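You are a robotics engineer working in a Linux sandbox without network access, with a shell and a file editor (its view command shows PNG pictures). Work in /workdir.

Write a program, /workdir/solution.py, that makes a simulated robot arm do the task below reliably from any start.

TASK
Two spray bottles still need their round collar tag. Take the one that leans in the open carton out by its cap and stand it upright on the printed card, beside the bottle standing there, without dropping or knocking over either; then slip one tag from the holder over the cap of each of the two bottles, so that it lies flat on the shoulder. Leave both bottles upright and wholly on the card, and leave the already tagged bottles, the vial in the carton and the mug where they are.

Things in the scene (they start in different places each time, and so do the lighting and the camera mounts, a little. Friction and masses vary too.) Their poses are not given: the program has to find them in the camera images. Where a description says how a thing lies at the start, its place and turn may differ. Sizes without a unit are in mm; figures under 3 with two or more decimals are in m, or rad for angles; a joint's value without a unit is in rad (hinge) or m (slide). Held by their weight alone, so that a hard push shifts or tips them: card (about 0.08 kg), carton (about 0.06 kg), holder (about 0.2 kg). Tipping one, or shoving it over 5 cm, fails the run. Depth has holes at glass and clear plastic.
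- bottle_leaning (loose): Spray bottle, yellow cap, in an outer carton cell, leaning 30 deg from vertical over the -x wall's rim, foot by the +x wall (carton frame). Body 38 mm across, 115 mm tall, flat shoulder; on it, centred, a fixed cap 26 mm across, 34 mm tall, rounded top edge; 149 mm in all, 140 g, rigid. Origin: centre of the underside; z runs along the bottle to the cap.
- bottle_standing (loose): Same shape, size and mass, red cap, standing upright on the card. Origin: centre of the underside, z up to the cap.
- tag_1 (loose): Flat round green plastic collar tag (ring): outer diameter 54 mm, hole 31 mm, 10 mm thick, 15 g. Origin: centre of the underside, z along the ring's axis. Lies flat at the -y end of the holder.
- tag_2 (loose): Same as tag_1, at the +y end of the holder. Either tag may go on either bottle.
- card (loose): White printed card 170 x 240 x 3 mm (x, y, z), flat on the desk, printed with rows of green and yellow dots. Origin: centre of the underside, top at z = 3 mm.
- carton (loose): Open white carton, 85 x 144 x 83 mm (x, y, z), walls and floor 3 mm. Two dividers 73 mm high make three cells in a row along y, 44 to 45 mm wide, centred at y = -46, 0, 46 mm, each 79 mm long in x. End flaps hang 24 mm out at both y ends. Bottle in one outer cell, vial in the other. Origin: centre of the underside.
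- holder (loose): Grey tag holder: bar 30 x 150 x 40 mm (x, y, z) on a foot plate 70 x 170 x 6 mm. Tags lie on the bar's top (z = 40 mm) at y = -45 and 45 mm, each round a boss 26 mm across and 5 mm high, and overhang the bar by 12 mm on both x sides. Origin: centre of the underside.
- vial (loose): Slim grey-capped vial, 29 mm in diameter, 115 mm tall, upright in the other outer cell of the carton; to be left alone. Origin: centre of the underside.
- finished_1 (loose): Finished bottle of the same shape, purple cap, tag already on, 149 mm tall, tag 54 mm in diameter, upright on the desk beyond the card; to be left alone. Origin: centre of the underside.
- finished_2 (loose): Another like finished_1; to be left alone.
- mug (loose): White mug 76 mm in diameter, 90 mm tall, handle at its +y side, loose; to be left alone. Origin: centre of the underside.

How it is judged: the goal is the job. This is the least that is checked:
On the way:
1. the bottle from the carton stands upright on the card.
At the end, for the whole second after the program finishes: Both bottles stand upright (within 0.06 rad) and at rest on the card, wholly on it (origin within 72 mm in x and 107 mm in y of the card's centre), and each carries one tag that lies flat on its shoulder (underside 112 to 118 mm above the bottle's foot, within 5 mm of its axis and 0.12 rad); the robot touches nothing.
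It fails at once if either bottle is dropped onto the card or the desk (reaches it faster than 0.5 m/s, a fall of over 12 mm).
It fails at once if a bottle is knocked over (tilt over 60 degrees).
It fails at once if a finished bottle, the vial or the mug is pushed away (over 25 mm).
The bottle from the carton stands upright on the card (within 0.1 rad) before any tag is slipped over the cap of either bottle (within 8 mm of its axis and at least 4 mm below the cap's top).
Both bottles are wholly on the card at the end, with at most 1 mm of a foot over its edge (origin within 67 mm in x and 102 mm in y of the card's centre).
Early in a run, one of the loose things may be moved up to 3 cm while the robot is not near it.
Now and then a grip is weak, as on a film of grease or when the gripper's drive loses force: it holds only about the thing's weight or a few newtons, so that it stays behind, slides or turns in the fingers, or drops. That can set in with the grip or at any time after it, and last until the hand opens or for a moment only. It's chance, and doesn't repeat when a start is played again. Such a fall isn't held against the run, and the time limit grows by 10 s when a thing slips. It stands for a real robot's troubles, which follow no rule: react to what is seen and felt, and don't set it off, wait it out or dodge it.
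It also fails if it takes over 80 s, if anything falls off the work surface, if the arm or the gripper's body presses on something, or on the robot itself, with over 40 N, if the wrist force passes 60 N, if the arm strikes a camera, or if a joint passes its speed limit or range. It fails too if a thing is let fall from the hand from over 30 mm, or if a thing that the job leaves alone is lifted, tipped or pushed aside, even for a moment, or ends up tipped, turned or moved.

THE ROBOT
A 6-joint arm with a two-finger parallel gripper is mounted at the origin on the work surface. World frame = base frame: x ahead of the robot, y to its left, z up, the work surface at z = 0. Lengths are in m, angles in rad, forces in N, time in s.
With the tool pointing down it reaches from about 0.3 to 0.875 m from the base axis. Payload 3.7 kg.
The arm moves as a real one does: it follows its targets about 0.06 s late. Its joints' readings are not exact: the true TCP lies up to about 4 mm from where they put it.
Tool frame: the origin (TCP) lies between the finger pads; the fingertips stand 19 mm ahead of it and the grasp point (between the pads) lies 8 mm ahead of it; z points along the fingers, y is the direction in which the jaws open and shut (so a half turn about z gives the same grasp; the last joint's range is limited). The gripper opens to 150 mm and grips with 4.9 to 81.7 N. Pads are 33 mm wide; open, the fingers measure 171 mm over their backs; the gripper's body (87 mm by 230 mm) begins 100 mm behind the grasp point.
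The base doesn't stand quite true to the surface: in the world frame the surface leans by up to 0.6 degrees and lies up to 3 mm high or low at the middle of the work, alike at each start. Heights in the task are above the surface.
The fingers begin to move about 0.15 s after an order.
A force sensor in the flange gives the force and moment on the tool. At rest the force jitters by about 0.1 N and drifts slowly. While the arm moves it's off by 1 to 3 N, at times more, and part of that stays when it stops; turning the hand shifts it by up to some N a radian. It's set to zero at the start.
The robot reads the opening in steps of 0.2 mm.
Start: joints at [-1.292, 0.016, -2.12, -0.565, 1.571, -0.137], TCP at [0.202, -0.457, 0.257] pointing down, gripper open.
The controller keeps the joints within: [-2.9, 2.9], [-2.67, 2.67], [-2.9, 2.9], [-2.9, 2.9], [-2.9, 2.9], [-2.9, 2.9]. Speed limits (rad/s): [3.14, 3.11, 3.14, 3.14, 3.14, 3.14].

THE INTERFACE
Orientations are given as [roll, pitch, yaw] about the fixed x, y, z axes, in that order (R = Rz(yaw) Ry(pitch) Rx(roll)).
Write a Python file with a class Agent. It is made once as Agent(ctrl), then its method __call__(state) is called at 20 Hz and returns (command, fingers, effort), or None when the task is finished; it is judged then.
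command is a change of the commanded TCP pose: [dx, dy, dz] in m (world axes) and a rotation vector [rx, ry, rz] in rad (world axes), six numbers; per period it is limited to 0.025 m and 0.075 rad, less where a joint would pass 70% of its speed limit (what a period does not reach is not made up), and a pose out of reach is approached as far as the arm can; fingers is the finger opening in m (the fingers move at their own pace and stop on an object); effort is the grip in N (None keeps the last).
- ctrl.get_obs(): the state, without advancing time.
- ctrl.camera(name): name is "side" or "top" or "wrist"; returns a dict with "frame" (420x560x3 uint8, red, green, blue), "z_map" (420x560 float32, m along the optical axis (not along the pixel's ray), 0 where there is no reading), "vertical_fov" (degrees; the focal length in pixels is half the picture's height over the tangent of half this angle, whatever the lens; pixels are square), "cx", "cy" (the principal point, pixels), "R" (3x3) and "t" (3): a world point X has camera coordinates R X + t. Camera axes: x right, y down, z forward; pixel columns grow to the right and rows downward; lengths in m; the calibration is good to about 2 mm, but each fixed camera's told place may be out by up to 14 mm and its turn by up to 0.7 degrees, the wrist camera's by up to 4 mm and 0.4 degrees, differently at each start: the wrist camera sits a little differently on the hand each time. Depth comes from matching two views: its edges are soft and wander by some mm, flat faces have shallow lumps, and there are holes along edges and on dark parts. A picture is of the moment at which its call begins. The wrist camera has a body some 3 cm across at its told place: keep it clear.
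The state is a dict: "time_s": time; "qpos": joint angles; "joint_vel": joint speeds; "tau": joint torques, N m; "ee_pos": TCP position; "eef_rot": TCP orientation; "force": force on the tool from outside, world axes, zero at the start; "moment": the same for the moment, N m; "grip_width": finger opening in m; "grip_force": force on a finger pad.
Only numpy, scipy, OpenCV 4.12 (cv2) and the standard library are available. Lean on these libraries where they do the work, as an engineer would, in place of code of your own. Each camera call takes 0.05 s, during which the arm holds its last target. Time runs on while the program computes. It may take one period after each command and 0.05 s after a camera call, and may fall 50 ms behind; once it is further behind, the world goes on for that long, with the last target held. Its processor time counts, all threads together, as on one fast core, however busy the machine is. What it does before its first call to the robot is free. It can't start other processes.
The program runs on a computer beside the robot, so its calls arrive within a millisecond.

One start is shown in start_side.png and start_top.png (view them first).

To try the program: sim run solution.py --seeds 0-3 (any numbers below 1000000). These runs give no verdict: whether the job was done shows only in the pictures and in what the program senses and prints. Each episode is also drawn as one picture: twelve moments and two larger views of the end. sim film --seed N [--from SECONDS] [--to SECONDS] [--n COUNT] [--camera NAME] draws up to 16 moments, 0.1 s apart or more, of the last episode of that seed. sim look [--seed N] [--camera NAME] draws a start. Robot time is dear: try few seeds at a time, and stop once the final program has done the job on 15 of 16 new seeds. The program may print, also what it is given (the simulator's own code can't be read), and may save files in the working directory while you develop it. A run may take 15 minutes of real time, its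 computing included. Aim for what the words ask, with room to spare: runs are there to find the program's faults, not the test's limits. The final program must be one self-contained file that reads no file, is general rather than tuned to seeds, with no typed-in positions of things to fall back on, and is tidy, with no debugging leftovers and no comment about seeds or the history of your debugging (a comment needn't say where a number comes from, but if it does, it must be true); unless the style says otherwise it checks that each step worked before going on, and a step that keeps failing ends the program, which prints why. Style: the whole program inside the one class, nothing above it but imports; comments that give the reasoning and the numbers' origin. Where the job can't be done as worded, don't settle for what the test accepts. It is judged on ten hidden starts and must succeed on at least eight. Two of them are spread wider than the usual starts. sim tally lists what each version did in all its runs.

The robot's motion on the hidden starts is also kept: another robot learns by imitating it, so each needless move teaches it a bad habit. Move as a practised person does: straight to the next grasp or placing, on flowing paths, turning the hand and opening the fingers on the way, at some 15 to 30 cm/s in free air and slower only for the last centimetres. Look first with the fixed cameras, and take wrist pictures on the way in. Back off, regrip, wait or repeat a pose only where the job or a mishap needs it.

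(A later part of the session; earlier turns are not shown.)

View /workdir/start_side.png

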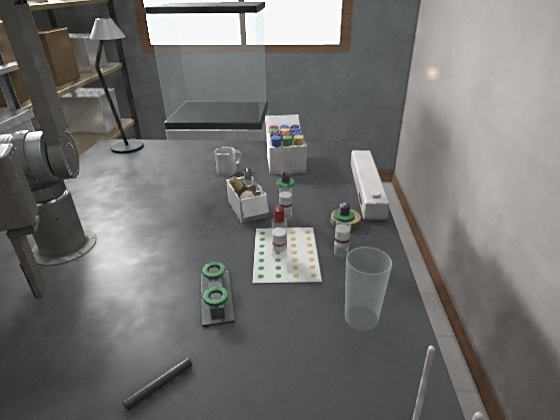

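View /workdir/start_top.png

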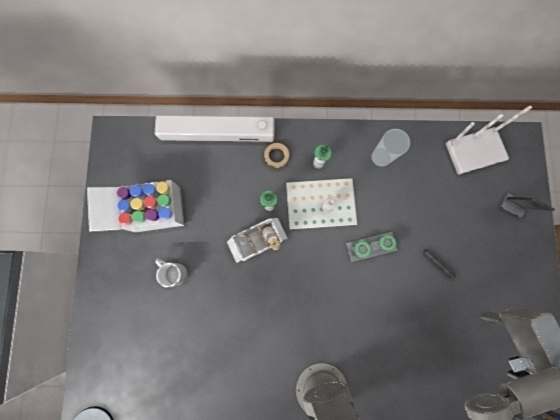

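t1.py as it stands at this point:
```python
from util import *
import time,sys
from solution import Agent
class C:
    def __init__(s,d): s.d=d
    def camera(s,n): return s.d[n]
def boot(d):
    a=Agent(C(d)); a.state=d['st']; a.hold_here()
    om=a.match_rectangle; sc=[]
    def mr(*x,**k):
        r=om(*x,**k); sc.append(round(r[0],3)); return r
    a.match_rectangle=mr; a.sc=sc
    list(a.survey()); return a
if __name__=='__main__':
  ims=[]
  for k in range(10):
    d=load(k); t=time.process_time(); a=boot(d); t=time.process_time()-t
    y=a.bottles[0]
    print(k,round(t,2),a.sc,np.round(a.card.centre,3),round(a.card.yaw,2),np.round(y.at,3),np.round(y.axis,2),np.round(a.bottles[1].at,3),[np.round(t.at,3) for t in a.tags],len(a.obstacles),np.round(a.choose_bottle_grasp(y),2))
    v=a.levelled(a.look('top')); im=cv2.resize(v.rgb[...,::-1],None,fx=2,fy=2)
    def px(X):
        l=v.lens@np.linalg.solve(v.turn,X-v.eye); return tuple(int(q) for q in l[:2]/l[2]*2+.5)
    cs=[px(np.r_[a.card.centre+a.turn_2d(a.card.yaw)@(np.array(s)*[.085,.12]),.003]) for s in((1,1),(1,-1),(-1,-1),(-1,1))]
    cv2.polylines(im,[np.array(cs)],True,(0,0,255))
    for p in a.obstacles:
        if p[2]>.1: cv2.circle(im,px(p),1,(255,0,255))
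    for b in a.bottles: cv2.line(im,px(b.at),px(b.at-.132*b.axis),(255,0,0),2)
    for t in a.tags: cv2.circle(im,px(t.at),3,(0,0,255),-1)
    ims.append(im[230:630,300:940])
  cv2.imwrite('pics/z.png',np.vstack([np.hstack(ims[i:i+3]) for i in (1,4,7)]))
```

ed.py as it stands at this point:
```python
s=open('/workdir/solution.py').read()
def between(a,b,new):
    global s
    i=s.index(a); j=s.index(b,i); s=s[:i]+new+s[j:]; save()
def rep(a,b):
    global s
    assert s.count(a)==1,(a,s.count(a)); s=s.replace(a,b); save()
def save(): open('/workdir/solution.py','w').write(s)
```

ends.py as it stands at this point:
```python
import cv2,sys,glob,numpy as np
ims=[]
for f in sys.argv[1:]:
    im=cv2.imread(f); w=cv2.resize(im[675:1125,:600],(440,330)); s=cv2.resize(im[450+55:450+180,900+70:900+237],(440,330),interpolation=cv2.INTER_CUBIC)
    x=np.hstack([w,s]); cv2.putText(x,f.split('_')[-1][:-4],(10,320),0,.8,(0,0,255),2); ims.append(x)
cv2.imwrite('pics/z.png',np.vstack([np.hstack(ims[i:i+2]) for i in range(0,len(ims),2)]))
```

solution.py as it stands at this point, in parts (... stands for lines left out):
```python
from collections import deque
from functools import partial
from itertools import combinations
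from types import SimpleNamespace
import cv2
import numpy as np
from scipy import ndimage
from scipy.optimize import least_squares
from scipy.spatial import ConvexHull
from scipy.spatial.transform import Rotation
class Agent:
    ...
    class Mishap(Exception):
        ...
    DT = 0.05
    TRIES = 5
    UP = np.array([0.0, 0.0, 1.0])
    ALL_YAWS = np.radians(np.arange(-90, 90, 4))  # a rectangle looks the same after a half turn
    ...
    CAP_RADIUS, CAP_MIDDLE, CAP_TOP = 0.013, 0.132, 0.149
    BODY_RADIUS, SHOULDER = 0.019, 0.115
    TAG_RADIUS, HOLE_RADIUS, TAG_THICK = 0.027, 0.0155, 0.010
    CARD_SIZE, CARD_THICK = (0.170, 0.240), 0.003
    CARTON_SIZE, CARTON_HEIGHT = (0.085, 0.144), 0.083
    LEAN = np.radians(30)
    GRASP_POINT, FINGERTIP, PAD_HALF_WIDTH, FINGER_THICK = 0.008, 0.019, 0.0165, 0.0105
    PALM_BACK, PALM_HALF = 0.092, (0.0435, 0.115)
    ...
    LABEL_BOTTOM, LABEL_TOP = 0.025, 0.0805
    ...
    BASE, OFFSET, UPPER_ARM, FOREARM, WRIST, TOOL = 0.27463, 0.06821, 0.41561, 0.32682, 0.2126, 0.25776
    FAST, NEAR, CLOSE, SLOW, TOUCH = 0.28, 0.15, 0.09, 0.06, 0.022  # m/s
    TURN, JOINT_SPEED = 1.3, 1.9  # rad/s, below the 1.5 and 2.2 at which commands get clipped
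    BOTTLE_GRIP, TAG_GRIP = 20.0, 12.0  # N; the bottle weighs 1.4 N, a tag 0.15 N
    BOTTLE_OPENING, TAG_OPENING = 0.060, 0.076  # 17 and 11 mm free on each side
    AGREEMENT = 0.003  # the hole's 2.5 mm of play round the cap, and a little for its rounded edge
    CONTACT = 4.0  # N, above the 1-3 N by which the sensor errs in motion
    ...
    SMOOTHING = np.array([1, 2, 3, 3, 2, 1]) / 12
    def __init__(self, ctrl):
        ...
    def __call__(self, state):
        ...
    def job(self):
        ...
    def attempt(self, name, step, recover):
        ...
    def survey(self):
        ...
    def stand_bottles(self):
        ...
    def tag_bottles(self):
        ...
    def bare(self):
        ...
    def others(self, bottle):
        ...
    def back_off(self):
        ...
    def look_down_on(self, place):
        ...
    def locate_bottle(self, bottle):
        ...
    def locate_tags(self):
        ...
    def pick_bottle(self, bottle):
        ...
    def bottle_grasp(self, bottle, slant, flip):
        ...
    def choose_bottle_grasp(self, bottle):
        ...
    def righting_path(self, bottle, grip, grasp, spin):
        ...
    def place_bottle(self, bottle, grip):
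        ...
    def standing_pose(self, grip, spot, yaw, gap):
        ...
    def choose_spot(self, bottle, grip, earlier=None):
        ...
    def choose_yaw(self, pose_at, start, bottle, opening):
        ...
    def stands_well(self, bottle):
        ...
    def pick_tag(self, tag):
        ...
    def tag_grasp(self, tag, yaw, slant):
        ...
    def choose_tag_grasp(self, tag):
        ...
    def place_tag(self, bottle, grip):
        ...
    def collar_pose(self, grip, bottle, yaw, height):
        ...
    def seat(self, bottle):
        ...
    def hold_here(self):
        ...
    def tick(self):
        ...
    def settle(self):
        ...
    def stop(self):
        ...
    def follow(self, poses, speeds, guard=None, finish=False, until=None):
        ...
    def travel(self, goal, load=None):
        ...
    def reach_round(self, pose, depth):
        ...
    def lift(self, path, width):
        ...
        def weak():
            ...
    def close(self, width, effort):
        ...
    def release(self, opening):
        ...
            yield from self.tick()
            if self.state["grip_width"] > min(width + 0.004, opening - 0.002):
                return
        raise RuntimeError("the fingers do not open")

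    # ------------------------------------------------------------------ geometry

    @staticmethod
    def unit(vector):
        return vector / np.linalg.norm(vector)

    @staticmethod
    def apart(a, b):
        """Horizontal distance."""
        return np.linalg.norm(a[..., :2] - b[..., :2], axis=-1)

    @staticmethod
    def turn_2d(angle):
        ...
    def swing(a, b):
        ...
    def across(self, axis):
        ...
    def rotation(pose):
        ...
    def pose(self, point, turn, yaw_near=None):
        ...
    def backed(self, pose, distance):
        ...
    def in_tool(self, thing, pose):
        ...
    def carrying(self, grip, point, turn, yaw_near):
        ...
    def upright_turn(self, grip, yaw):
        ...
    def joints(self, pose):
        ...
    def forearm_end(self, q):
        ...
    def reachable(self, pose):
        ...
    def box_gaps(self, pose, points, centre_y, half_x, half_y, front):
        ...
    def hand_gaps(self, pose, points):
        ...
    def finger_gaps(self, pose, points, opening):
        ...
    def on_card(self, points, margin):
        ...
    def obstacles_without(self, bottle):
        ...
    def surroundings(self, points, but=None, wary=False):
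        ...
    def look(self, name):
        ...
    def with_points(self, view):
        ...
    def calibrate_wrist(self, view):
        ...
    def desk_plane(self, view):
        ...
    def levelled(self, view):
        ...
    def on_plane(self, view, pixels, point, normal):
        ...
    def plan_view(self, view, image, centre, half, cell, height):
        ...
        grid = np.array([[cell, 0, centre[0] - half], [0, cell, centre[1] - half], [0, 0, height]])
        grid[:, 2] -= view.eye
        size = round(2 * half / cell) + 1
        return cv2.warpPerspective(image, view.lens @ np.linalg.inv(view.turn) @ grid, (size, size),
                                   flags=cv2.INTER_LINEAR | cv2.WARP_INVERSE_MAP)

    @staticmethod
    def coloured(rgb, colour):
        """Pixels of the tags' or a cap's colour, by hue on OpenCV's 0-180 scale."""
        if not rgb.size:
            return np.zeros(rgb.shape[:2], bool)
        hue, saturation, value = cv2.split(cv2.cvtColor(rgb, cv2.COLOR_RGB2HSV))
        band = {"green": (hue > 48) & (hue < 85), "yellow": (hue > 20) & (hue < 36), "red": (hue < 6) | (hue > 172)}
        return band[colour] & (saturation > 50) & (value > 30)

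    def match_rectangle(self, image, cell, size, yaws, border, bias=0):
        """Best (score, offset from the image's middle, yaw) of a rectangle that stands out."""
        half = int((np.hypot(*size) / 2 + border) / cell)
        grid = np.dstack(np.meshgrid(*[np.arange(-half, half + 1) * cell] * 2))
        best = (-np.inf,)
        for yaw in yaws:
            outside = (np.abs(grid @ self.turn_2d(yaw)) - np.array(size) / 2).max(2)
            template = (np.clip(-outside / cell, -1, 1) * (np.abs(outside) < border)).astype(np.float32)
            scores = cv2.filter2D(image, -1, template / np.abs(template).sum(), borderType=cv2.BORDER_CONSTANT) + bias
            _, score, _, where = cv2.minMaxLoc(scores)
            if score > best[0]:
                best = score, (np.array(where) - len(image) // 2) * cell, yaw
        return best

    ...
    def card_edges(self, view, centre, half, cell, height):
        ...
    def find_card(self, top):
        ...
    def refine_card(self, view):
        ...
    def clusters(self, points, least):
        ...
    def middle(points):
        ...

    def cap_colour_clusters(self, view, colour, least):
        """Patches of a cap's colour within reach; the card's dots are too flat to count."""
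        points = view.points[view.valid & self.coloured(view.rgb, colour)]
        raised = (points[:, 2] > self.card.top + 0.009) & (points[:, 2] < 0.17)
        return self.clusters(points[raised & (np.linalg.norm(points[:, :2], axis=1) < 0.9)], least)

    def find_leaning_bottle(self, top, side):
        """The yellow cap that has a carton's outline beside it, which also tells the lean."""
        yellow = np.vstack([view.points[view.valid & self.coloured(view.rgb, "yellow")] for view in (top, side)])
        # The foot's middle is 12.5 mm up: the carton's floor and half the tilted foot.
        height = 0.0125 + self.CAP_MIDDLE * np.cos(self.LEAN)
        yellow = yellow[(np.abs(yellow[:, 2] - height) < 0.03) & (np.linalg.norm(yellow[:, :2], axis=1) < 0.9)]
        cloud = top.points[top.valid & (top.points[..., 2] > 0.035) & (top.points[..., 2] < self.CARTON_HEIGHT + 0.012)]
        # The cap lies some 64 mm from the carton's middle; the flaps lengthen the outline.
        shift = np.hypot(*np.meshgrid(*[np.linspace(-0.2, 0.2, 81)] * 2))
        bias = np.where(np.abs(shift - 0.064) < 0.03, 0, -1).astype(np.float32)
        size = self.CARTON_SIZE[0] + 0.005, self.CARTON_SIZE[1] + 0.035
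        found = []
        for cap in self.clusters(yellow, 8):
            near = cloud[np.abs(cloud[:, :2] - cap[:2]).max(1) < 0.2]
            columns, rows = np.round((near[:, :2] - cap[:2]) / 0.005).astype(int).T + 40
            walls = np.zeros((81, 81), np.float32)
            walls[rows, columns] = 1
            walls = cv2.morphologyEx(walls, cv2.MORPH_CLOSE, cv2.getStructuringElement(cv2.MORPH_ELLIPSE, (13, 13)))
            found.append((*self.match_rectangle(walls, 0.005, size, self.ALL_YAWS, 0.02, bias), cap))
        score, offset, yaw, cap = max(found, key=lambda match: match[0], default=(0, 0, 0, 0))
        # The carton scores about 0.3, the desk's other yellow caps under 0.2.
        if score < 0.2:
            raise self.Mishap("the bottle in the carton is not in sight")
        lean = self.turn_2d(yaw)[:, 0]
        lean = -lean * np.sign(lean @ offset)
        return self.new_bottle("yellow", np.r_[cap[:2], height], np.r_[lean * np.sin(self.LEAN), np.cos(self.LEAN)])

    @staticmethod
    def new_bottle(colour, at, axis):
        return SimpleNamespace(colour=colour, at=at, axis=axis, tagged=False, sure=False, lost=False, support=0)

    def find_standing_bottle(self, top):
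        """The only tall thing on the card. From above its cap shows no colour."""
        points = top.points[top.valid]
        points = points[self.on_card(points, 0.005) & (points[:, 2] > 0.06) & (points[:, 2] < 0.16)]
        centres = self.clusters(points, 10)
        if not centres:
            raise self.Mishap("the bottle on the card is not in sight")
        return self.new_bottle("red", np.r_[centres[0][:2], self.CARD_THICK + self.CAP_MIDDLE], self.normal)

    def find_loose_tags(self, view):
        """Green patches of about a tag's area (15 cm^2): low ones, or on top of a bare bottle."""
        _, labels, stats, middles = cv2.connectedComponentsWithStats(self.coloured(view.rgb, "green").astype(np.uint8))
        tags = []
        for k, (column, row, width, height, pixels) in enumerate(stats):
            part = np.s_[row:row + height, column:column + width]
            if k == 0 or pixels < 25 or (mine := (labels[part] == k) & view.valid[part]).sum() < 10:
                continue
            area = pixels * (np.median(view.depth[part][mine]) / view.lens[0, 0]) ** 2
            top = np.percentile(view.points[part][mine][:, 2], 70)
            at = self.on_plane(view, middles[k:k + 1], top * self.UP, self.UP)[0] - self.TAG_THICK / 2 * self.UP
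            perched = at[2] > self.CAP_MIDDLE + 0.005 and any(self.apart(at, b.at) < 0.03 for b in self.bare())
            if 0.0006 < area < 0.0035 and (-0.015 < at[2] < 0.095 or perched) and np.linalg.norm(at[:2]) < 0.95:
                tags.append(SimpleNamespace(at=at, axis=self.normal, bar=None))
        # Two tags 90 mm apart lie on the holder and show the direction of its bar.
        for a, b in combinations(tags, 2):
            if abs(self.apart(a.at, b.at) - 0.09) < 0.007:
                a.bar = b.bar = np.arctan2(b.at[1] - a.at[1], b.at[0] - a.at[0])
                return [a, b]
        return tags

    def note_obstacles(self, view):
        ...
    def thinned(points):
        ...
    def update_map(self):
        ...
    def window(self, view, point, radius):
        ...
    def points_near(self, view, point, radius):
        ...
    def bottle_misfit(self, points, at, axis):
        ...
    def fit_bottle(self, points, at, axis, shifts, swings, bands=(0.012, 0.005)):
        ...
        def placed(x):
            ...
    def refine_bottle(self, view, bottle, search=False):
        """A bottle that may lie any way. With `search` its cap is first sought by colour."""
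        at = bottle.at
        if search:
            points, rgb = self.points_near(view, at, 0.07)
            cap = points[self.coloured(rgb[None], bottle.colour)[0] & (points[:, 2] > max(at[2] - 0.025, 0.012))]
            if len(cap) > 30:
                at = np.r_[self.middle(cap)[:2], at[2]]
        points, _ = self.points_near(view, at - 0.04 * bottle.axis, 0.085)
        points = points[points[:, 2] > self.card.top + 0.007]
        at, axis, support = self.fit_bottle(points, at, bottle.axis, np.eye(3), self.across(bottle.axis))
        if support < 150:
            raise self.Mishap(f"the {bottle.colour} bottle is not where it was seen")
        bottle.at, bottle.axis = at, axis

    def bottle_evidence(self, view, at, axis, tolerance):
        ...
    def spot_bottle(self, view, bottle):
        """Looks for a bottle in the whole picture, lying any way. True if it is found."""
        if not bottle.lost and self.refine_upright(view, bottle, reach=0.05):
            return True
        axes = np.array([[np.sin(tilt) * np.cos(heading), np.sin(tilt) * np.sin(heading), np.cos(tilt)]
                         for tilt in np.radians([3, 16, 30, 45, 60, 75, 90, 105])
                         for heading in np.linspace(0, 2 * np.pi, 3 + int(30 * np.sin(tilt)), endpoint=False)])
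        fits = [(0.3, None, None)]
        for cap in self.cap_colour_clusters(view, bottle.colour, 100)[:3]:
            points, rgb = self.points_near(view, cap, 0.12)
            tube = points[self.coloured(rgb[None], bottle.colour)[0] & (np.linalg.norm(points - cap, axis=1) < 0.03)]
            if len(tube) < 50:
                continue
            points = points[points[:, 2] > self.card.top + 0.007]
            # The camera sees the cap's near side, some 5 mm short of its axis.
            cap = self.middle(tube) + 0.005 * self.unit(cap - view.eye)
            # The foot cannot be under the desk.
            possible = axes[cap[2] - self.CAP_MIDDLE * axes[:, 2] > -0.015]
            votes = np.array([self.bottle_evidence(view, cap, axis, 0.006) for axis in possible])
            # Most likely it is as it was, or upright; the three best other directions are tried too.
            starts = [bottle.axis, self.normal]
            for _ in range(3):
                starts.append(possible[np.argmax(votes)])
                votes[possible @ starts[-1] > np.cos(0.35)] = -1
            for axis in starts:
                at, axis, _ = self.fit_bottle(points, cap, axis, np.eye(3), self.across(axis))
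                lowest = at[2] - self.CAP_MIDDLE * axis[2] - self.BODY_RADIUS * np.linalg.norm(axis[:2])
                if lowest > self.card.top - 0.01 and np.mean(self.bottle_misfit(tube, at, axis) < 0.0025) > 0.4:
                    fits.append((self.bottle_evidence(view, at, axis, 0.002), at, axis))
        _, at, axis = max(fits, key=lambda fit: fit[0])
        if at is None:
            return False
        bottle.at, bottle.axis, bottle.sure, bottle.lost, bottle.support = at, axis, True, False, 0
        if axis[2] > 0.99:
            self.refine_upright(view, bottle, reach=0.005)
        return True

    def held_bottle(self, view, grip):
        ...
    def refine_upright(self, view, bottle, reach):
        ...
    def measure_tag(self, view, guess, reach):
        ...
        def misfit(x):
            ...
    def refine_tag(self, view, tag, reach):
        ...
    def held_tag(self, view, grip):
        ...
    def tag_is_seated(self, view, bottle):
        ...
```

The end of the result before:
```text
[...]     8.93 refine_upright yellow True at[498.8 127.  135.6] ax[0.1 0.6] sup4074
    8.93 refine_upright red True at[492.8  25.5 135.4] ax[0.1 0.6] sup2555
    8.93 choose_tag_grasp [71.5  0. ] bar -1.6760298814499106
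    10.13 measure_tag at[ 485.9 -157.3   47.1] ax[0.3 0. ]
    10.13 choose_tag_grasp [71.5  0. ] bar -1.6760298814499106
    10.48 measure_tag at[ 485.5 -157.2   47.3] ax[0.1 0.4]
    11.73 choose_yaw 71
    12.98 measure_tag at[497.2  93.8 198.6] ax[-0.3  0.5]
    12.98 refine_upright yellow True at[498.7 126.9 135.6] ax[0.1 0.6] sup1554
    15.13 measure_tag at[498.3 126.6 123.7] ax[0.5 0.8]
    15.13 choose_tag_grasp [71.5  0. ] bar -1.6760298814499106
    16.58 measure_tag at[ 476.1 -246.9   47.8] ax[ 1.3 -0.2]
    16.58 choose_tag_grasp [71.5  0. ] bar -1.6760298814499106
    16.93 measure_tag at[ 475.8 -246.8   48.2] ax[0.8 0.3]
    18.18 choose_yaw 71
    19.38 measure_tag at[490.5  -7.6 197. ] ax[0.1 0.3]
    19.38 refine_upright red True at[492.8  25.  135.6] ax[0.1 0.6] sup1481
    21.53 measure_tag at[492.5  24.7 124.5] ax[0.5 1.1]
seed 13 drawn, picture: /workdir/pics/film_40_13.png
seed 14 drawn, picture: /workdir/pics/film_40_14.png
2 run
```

```bash
cd /workdir; cat > t6.py <<'E'
from t1 import *
import glob
def sets():
    for k in range(10): yield load(k)
    for f in sorted(glob.glob('rec/r*.pkl')):
        log,shots,ev=pickle.load(open(f,'rb')); d={n:c for n,s,c in shots[:3]}; d['st']=log[0]; yield d
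if __name__=='__main__':
 for d in sets():
    a=boot(d); y,r=a.bottles; o=[]
    for n in('top','side'):
        v=a.levelled(a.look(n)); H=cv2.cvtColor(v.rgb,cv2.COLOR_RGB2HSV); D=np.linalg.norm(v.points-y.at,axis=2)
        for nm,m in (('cap',(D<.028)&(v.points[...,2]>.11)),('div',(D<.12)&(v.points[...,2]<.08)&(v.points[...,2]>.02)),('red',np.linalg.norm(v.points-r.at,axis=2)<.03)):
            h=H[m&(H[...,1]>50)][:,0].astype(int); h[h>150]-=180
            o.append(f"{n} {nm} {len(h):3d} {np.percentile(h,[10,50,90]).round() if len(h) else ''}")
        if n=='top':
            g=a.coloured(v.rgb,'green'); o.append(str([int((g&(a.apart(v.points,t.at)<.04)).sum()*(1.17/v.lens[0,0])**2*1e4) for t in a.tags]))
    print(*o,np.round(a.sc[1:],2),sep='|')
E
python3 t6.py
```

```text
top cap  53 [22. 24. 25.]|top div 206 [13. 13. 14.]|top red   0 |[19, 21]|side cap 251 [24. 25. 25.]|side div 675 [12. 13. 15.]|side red  68 [-1. -1.  0.]|[0.36 0.11 0.11]
top cap  56 [26. 27. 27.]|top div 144 [13. 14. 20.]|top red   0 |[17, 20]|side cap 175 [25. 27. 29.]|side div 521 [13. 14. 14.]|side red  97 [0. 0. 0.]|[0.35 0.15 0.15]
top cap  32 [18. 21. 22.]|top div  64 [14. 15. 16.]|top red   0 |[22, 22]|side cap 140 [20. 22. 22.]|side div 600 [14. 16. 17.]|side red  46 [-1.  0.  0.]|[0.1  0.36 0.1 ]
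top cap  47 [20. 22. 23.]|top div 237 [14. 15. 16.]|top red   0 |[19, 20]|side cap 235 [21. 23. 23.]|side div 557 [14. 15. 19.]|side red 109 [0. 0. 1.]|[0.36 0.17 0.16]
top cap  34 [18. 21. 22.]|top div 106 [13. 14. 15.]|top red   0 |[19, 21]|side cap 106 [21. 23. 23.]|side div 320 [12. 13. 15.]|side red  62 [-1.  0.  0.]|[0.15 0.34 0.14]
top cap  41 [19. 22. 23.]|top div  58 [14. 15. 16.]|top red   0 |[26, 27]|side cap  40 [21. 23. 23.]|side div  92 [15. 16. 17.]|side red  80 [0. 0. 1.]|[0.13 0.13 0.31]
top cap  16 [22. 23. 24.]|top div  32 [14. 15. 17.]|top red   0 |[20, 21]|side cap  45 [22. 25. 26.]|side div  91 [14. 15. 17.]|side red  94 [0. 0. 5.]|[0.15 0.15 0.38]
top cap  54 [21. 22. 24.]|top div 186 [14. 15. 16.]|top red   0 |[23, 21]|side cap 228 [23. 25. 26.]|side div 523 [16. 16. 18.]|side red  64 [0. 0. 0.]|[0.35 0.11 0.11]
top cap  31 [23. 25. 25.]|top div  12 [14. 14. 20.]|top red   2 [5. 5. 5.]|[23, 22]|side cap  35 [21. 25. 26.]|side div  98 [12. 13. 14.]|side red  95 [0. 0. 2.]|[0.15 0.16 0.3 ]
top cap   0 |top div   9 [14. 15. 19.]|top red   0 |[23, 23]|side cap  56 [19. 21. 21.]|side div  70 [13. 14. 14.]|side red  73 [-1.  0.  0.]|[0.12 0.15 0.34]
top cap  56 [26. 27. 27.]|top div 141 [13. 14. 21.]|top red   0 |[17, 20]|side cap 165 [25. 28. 29.]|side div 521 [13. 14. 14.]|side red  92 [0. 0. 0.]|[0.36 0.17 0.15]
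top cap  32 [18. 21. 22.]|top div  68 [14. 15. 16.]|top red   0 |[22, 22]|side cap 146 [20. 21. 22.]|side div 612 [14. 16. 16.]|side red  46 [-1.  0.  0.]|[0.1  0.36 0.1 ]
top cap  48 [20. 22. 23.]|top div 233 [14. 15. 16.]|top red   0 |[19, 20]|side cap 237 [21. 22. 23.]|side div 533 [14. 15. 20.]|side red 105 [0. 0. 1.]|[0.35 0.16 0.16]
top cap  36 [26. 27. 28.]|top div 201 [13. 14. 15.]|top red   0 |[14, 15]|side cap 220 [26. 28. 29.]|side div  28 [15. 18. 22.]|side red  61 [1. 2. 3.]|[0.35 0.09 0.09]
top cap  31 [23. 25. 25.]|top div  12 [14. 14. 20.]|top red   2 [5. 5. 5.]|[23, 22]|side cap  37 [22. 25. 26.]|side div 103 [12. 13. 14.]|side red  84 [0. 1. 3.]|[0.16 0.16 0.3 ]
top cap  50 [26. 27. 28.]|top div  89 [14. 15. 19.]|top red   0 |[26, 26]|side cap  29 [24. 28. 28.]|side div  59 [13. 13. 15.]|side red  80 [4. 5. 9.]|[0.1  0.1  0.32]
top cap   0 |top div   9 [14. 15. 19.]|top red   0 |[23, 23]|side cap  54 [19. 21. 21.]|side div  65 [13. 14. 14.]|side red  61 [0. 0. 0.]|[0.12 0.15 0.34]
top cap   0 |top div   9 [14. 15. 19.]|top red   0 |[23, 23]|side cap  54 [19. 21. 21.]|side div  65 [13. 14. 14.]|side red  61 [0. 0. 0.]|[0.12 0.15 0.34]
top cap  31 [23. 25. 25.]|top div  12 [14. 14. 20.]|top red   2 [5. 5. 5.]|[23, 22]|side cap  37 [22. 25. 26.]|side div 103 [12. 13. 14.]|side red  84 [0. 1. 3.]|[0.16 0.16 0.3 ]
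top cap  50 [26. 27. 28.]|top div  89 [14. 15. 19.]|top red   0 |[26, 26]|side cap  29 [24. 28. 28.]|side div  59 [13. 13. 15.]|side red  80 [4. 5. 9.]|[0.1  0.1  0.32]
top cap  36 [26. 27. 28.]|top div 201 [13. 14. 15.]|top red   0 |[14, 15]|side cap 220 [26. 28. 29.]|side div  28 [15. 18. 22.]|side red  61 [1. 2. 3.]|[0.35 0.09 0.09]
top cap  42 [23. 24. 25.]|top div 145 [13. 14. 15.]|top red   0 |[25, 27]|side cap 180 [24. 26. 27.]|side div 510 [14. 14. 16.]|side red  71 [0. 0. 1.]|[0.34 0.13 0.14]
top cap  50 [26. 27. 28.]|top div  89 [14. 15. 19.]|top red   0 |[26, 26]|side cap  29 [24. 28. 28.]|side div  59 [13. 13. 15.]|side red  80 [4. 5. 9.]|[0.1  0.1  0.32]
top cap  55 [22. 23. 24.]|top div 182 [13. 14. 15.]|top red   0 |[18, 15]|side cap 221 [21. 24. 24.]|side div 553 [14. 14. 15.]|side red  82 [-1.  0.  0.]|[0.37 0.11 0.13]
top cap  22 [16. 20. 22.]|top div  26 [12. 13. 15.]|top red   0 |[25, 27]|side cap  42 [20. 22. 23.]|side div 118 [14. 14. 16.]|side red  91 [-1.  0.  0.]|[0.16 0.15 0.38]
```

```bash
cd /workdir; cat > p.py <<'E'
from ed import *
between("    def coloured(","    def match_rectangle",'''    def coloured(rgb, colour, heights=0.0):
        """Pixels of the tags' or a cap's colour, by hue on OpenCV's 0-180 scale.

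        The yellow cap's hue was measured at 16 to 30 and the carton's dividers' at 12 to 17, so
        the band for yellow is wide only at `heights` above the carton.
        """
        if not rgb.size:
            return np.zeros(rgb.shape[:2], bool)
        hue, saturation, value = cv2.split(cv2.cvtColor(rgb, cv2.COLOR_RGB2HSV))
        if colour == "green":
            return (hue > 48) & (hue < 85) & (saturation > 42) & (value > 30)
        if colour == "yellow":
            band = (hue > np.where(heights > 0.09, 12, 17)) & (hue < 38)
        else:
            band = (hue < 8) | (hue > 170)
        return band & (saturation > 50) & (value > 30)

''')
rep("points = view.points[view.valid & self.coloured(view.rgb, colour)]","points = view.points[view.valid & self.coloured(view.rgb, colour, view.points[..., 2])]")
rep('''            cap = points[self.coloured(rgb[None], bottle.colour)[0] & (points[:, 2] > max(at[2] - 0.025, 0.012))]''','''            tinted = self.coloured(rgb[None], bottle.colour, points[:, 2])[0]
            cap = points[tinted & (points[:, 2] > max(at[2] - 0.025, self.card.top + 0.009))]''')
rep('''            tube = points[self.coloured(rgb[None], bottle.colour)[0] & (np.linalg''','''            tinted = self.coloured(rgb[None], bottle.colour, points[:, 2])[0]
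            tube = points[tinted & (np.linalg''')
between("    def find_leaning_bottle(","    @staticmethod\n    def new_bottle",'''    def find_leaning_bottle(self, top, side):
        """The cap that has a carton's outline beside it, which also tells the lean."""
        # The foot's middle is 12.5 mm up: the carton's floor and half the tilted foot.
        height = 0.0125 + self.CAP_MIDDLE * np.cos(self.LEAN)
        points = np.vstack([view.points[view.valid] for view in (top, side)])
        rgb = np.vstack([view.rgb[view.valid] for view in (top, side)])
        level = (np.abs(points[:, 2] - height) < 0.03) & (self.apart(points, np.zeros(2)) < 0.9)
        points, rgb = points[level], rgb[level]
        yellow = self.coloured(rgb[None], "yellow", height)[0]
        walls = top.points[top.valid & (top.points[..., 2] > 0.035) & (top.points[..., 2] < self.CARTON_HEIGHT + 0.012)]
        # If glare takes the cap's colour, it is still the one thing there that is taller than the vial.
        for maybe_cap in (yellow, points[:, 2] > height):
            matches = [(*self.match_carton(walls, cap), cap) for cap in self.clusters(points[maybe_cap], 8)]
            score, offset, yaw, cap = max(matches, key=lambda match: match[0], default=(0, 0, 0, 0))
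            # The carton scores 0.3 or more, the desk's other yellow caps under 0.2.
            if score > 0.22:
                lean = self.turn_2d(yaw)[:, 0]
                lean = -lean * np.sign(lean @ offset) * np.sin(self.LEAN)
                return self.new_bottle("yellow", np.r_[cap[:2], height], np.r_[lean, np.cos(self.LEAN)])
        raise self.Mishap("the bottle in the carton is not in sight")

    def match_carton(self, walls, cap):
        """(score, offset from the cap, yaw) of the carton among points of its walls' height."""
        near = walls[np.abs(walls[:, :2] - cap[:2]).max(1) < 0.2]
        columns, rows = np.round((near[:, :2] - cap[:2]) / 0.005).astype(int).T + 40
        plan = np.zeros((81, 81), np.float32)
        plan[rows, columns] = 1
        plan = cv2.morphologyEx(plan, cv2.MORPH_CLOSE, cv2.getStructuringElement(cv2.MORPH_ELLIPSE, (13, 13)))
        # The cap lies some 64 mm from the carton's middle; the flaps lengthen the outline.
        shift = np.hypot(*np.meshgrid(*[np.linspace(-0.2, 0.2, 81)] * 2))
        bias = np.where(np.abs(shift - 0.064) < 0.03, 0, -1).astype(np.float32)
        size = self.CARTON_SIZE[0] + 0.005, self.CARTON_SIZE[1] + 0.035
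        return self.match_rectangle(plan, 0.005, size, self.ALL_YAWS, 0.02, bias)

''')
rep("0.0006 < area < 0.0035","0.0006 < area < 0.004")
E
python3 p.py; awk 'length>120' solution.py; cat > t7.py <<'E'
from t6 import *
for d in sets():
    t=time.process_time(); a=boot(d); t=time.process_time()-t; y=a.bottles[0]; sc=list(a.sc)
    top,side=(a.levelled(a.look(n)) for n in('top','side'))
    for v in (top,side): v.rgb=v.rgb*0+128
    try: b=a.find_leaning_bottle(top,side); fb=np.round((b.at-y.at)[:2]*1000),round(b.axis@y.axis,3)
    except Exception as e: fb=e
    print(round(t,2),np.round(sorted(sc[1:])[::-1],2),np.round(y.at,3),len(a.tags),a.tags[0].bar is not None,'grey:',fb)
E
OMP_NUM_THREADS=1 python3 t7.py; OMP_NUM_THREADS=1 python3 t3.py | head -19
```

```text
0.33 [0.36 0.11 0.08] [ 0.488 -0.367  0.127] 2 True grey: (array([-1., -2.]), np.float64(1.0))
0.34 [0.35 0.16 0.16 0.12] [ 0.399 -0.212  0.127] 2 True grey: (array([1., 0.]), np.float64(1.0))
0.3 [0.36 0.1  0.1 ] [ 0.603 -0.172  0.127] 2 True grey: (array([-5.,  2.]), np.float64(1.0))
0.31 [0.36 0.17 0.17] [ 0.41  -0.372  0.127] 2 True grey: (array([ 0., -2.]), np.float64(1.0))
0.31 [0.34 0.15 0.14] [ 0.483 -0.234  0.127] 2 True grey: (array([ 0., -0.]), np.float64(0.999))
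0.31 [0.32 0.14 0.11] [0.52  0.255 0.127] 2 True grey: (array([-4., -2.]), np.float64(1.0))
0.34 [0.37 0.15 0.15 0.1 ] [0.618 0.224 0.127] 2 True grey: (array([-3., -8.]), np.float64(1.0))
0.3 [0.35 0.12 0.11] [ 0.465 -0.336  0.127] 2 True grey: (array([-0.,  1.]), np.float64(1.0))
0.3 [0.3  0.16 0.15] [0.471 0.192 0.127] 2 True grey: (array([ 0., -4.]), np.float64(1.0))
0.35 [0.34 0.14 0.12 0.12] [0.598 0.278 0.127] 2 True grey: (array([-16.,  -5.]), np.float64(0.999))
0.37 [0.36 0.16 0.15 0.12 0.1 ] [ 0.399 -0.211  0.127] 2 True grey: (array([ 1., -0.]), np.float64(0.999))
0.29 [0.36 0.1  0.1 ] [ 0.603 -0.172  0.127] 2 True grey: (array([-5.,  3.]), np.float64(1.0))
0.29 [0.35 0.17 0.16] [ 0.41  -0.374  0.127] 2 True grey: (array([-1.,  1.]), np.float64(1.0))
0.33 [0.35 0.1  0.09 0.05] [ 0.481 -0.302  0.127] 2 True grey: (array([-1.,  2.]), np.float64(1.0))
0.3 [0.3  0.16 0.15] [0.472 0.193 0.127] 2 True grey: (array([-0., -2.]), np.float64(1.0))
0.38 [0.32 0.12 0.11 0.11 0.09] [0.397 0.325 0.127] 2 True grey: (array([ 3., -1.]), np.float64(1.0))
0.34 [0.34 0.15 0.12 0.12] [0.597 0.277 0.127] 2 True grey: (array([-17.,  -3.]), np.float64(0.999))
0.33 [0.34 0.15 0.12 0.12] [0.597 0.277 0.127] 2 True grey: (array([-17.,  -3.]), np.float64(0.999))
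0.29 [0.3  0.16 0.15] [0.472 0.193 0.127] 2 True grey: (array([-0., -2.]), np.float64(1.0))
0.38 [0.32 0.12 0.11 0.11 0.09] [0.397 0.325 0.127] 2 True grey: (array([ 3., -1.]), np.float64(1.0))
0.35 [0.35 0.1  0.09 0.05] [ 0.481 -0.302  0.127] 2 True grey: (array([-1.,  2.]), np.float64(1.0))
0.31 [0.34 0.14 0.13] [ 0.579 -0.265  0.127] 2 True grey: (array([-3., -0.]), np.float64(1.0))
0.38 [0.32 0.12 0.11 0.11 0.09] [0.397 0.325 0.127] 2 True grey: (array([ 3., -1.]), np.float64(1.0))
0.34 [0.37 0.14 0.13 0.06] [ 0.534 -0.332  0.127] 2 True grey: (array([-2., -1.]), np.float64(1.0))
0.34 [0.38 0.15 0.15 0.06] [0.531 0.324 0.127] 2 True grey: (array([-10.,  -7.]), np.float64(1.0))
map (None, 0.015) ((np.float64(0.3490658503988659), 0, np.float64(0.0)), 0.006)
2.8 yellow (False, 0.094) [ 0.399 -0.212  0.127] [0. 1. 0.] -0.88
2.8 red (True, 0.108) [ 0.475 -0.052  0.136] [0.006 0.006 1.   ] 0.7
3.9 yellow (False, 0.113) [ 0.399 -0.212  0.127] [0. 1. 0.] -0.86
3.9 red (True, 0.118) [ 0.475 -0.053  0.136] [0.006 0.006 1.   ] 0.79
5.9 yellow (True, 0.197) [ 0.394 -0.211  0.128] [-0.503 -0.041  0.864] 0.62
5.9 red (False, 0.002) [ 0.471 -0.048  0.135] [0. 1. 0.] -0.95
7.0 yellow (True, 0.209) [ 0.395 -0.21   0.127] [-0.508 -0.018  0.861] 0.56
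7.0 red (False, 0.113) [ 0.471 -0.048  0.135] [0. 1. 0.] -0.86
1.6 yellow (True, 0.223) [ 0.394 -0.21   0.129] [-0.508 -0.022  0.861] 0.7
1.6 red (False, 0.083) [ 0.471 -0.048  0.135] [0. 1. 0.] -0.47
2.0 yellow (True, 0.216) [ 0.394 -0.211  0.129] [-0.505 -0.033  0.863] 0.76
2.0 red (True, 0.112) [ 0.476 -0.053  0.136] [0.006 0.006 1.   ] 0.57
5.2 yellow (False, 0.098) [ 0.399 -0.212  0.127] [0. 1. 0.] 0.0
5.2 red (True, 0.123) [ 0.474 -0.053  0.136] [0.006 0.006 1.   ] 0.68
5.6 yellow (False, 0.099) [ 0.399 -0.212  0.127] [0. 1. 0.] 0.0
5.6 red (True, 0.126) [ 0.474 -0.053  0.136] [0.006 0.006 1.   ] 0.71
7.2 yellow (True, 0.132) [0.426 0.029 0.137] [0.006 0.006 1.   ] 0.76
7.2 red (True, 0.143) [ 0.474 -0.053  0.136] [0.006 0.006 1.   ] 0.8
```

```bash
cd /workdir; python3 - <<'E'
from ed import *
rep("""The yellow cap's hue was measured at 16 to 30 and the carton's dividers' at 12 to 17, so
        the band""","""In sample pictures the yellow cap's hue is mostly 16 to 30 and the carton's dividers' 12
        to 17, so the band""")
E
sim run solution.py --seeds 200-207 | grep -v drawn; python3 ends.py pics/film_*_20[0-7].png
```

View /workdir/pics/z.png

```text
seed 200: ran (24.69 s, 0.29 s of it while the program computed)
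  peaks (forces smoothed over 0.04 s; joint_speed as a share of its limit): {'wrist_N': 14.93, 'joint_speed': 0.58}
  printed:
    4.9 s: the grip is weak, gripping again
    11.9 s: the grip is weak, gripping again
    Both bottles stand on the card with their tags on.
seed 201: ran (24.59 s, 0.29 s of it while the program computed)
  peaks (forces smoothed over 0.04 s; joint_speed as a share of its limit): {'wrist_N': 9.41, 'joint_speed': 0.58}
  printed:
    18.5 s: the grip is weak, gripping again
    Both bottles stand on the card with their tags on.
seed 202: ran (22.7 s, 0.25 s of it while the program computed)
  peaks (forces smoothed over 0.04 s; joint_speed as a share of its limit): {'wrist_N': 14.13, 'joint_speed': 0.48}
  printed:
    Both bottles stand on the card with their tags on.
seed 203: ran (22.49 s, 0.24 s of it while the program computed)
  peaks (forces smoothed over 0.04 s; joint_speed as a share of its limit): {'wrist_N': 17.53, 'joint_speed': 0.51}
  printed:
    Both bottles stand on the card with their tags on.
seed 204: ran (24.54 s, 0.24 s of it while the program computed)
  peaks (forces smoothed over 0.04 s; joint_speed as a share of its limit): {'wrist_N': 12.79, 'joint_speed': 0.6}
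  printed:
    Both bottles stand on the card with their tags on.
seed 205: ran (21.53 s, 0.33 s of it while the program computed)
  peaks (forces smoothed over 0.04 s; joint_speed as a share of its limit): {'wrist_N': 9.28, 'joint_speed': 0.62}
  printed:
    Both bottles stand on the card with their tags on.
seed 206: ran (22.19 s, 0.24 s of it while the program computed)
  peaks (forces smoothed over 0.04 s; joint_speed as a share of its limit): {'wrist_N': 15.07, 'joint_speed': 0.62}
  printed:
    Both bottles stand on the card with their tags on.
seed 207: ran (21.03 s, 0.28 s of it while the program computed)
  peaks (forces smoothed over 0.04 s; joint_speed as a share of its limit): {'wrist_N': 9.99, 'joint_speed': 0.56}
  printed:
    Both bottles stand on the card with their tags on.
8 run
```

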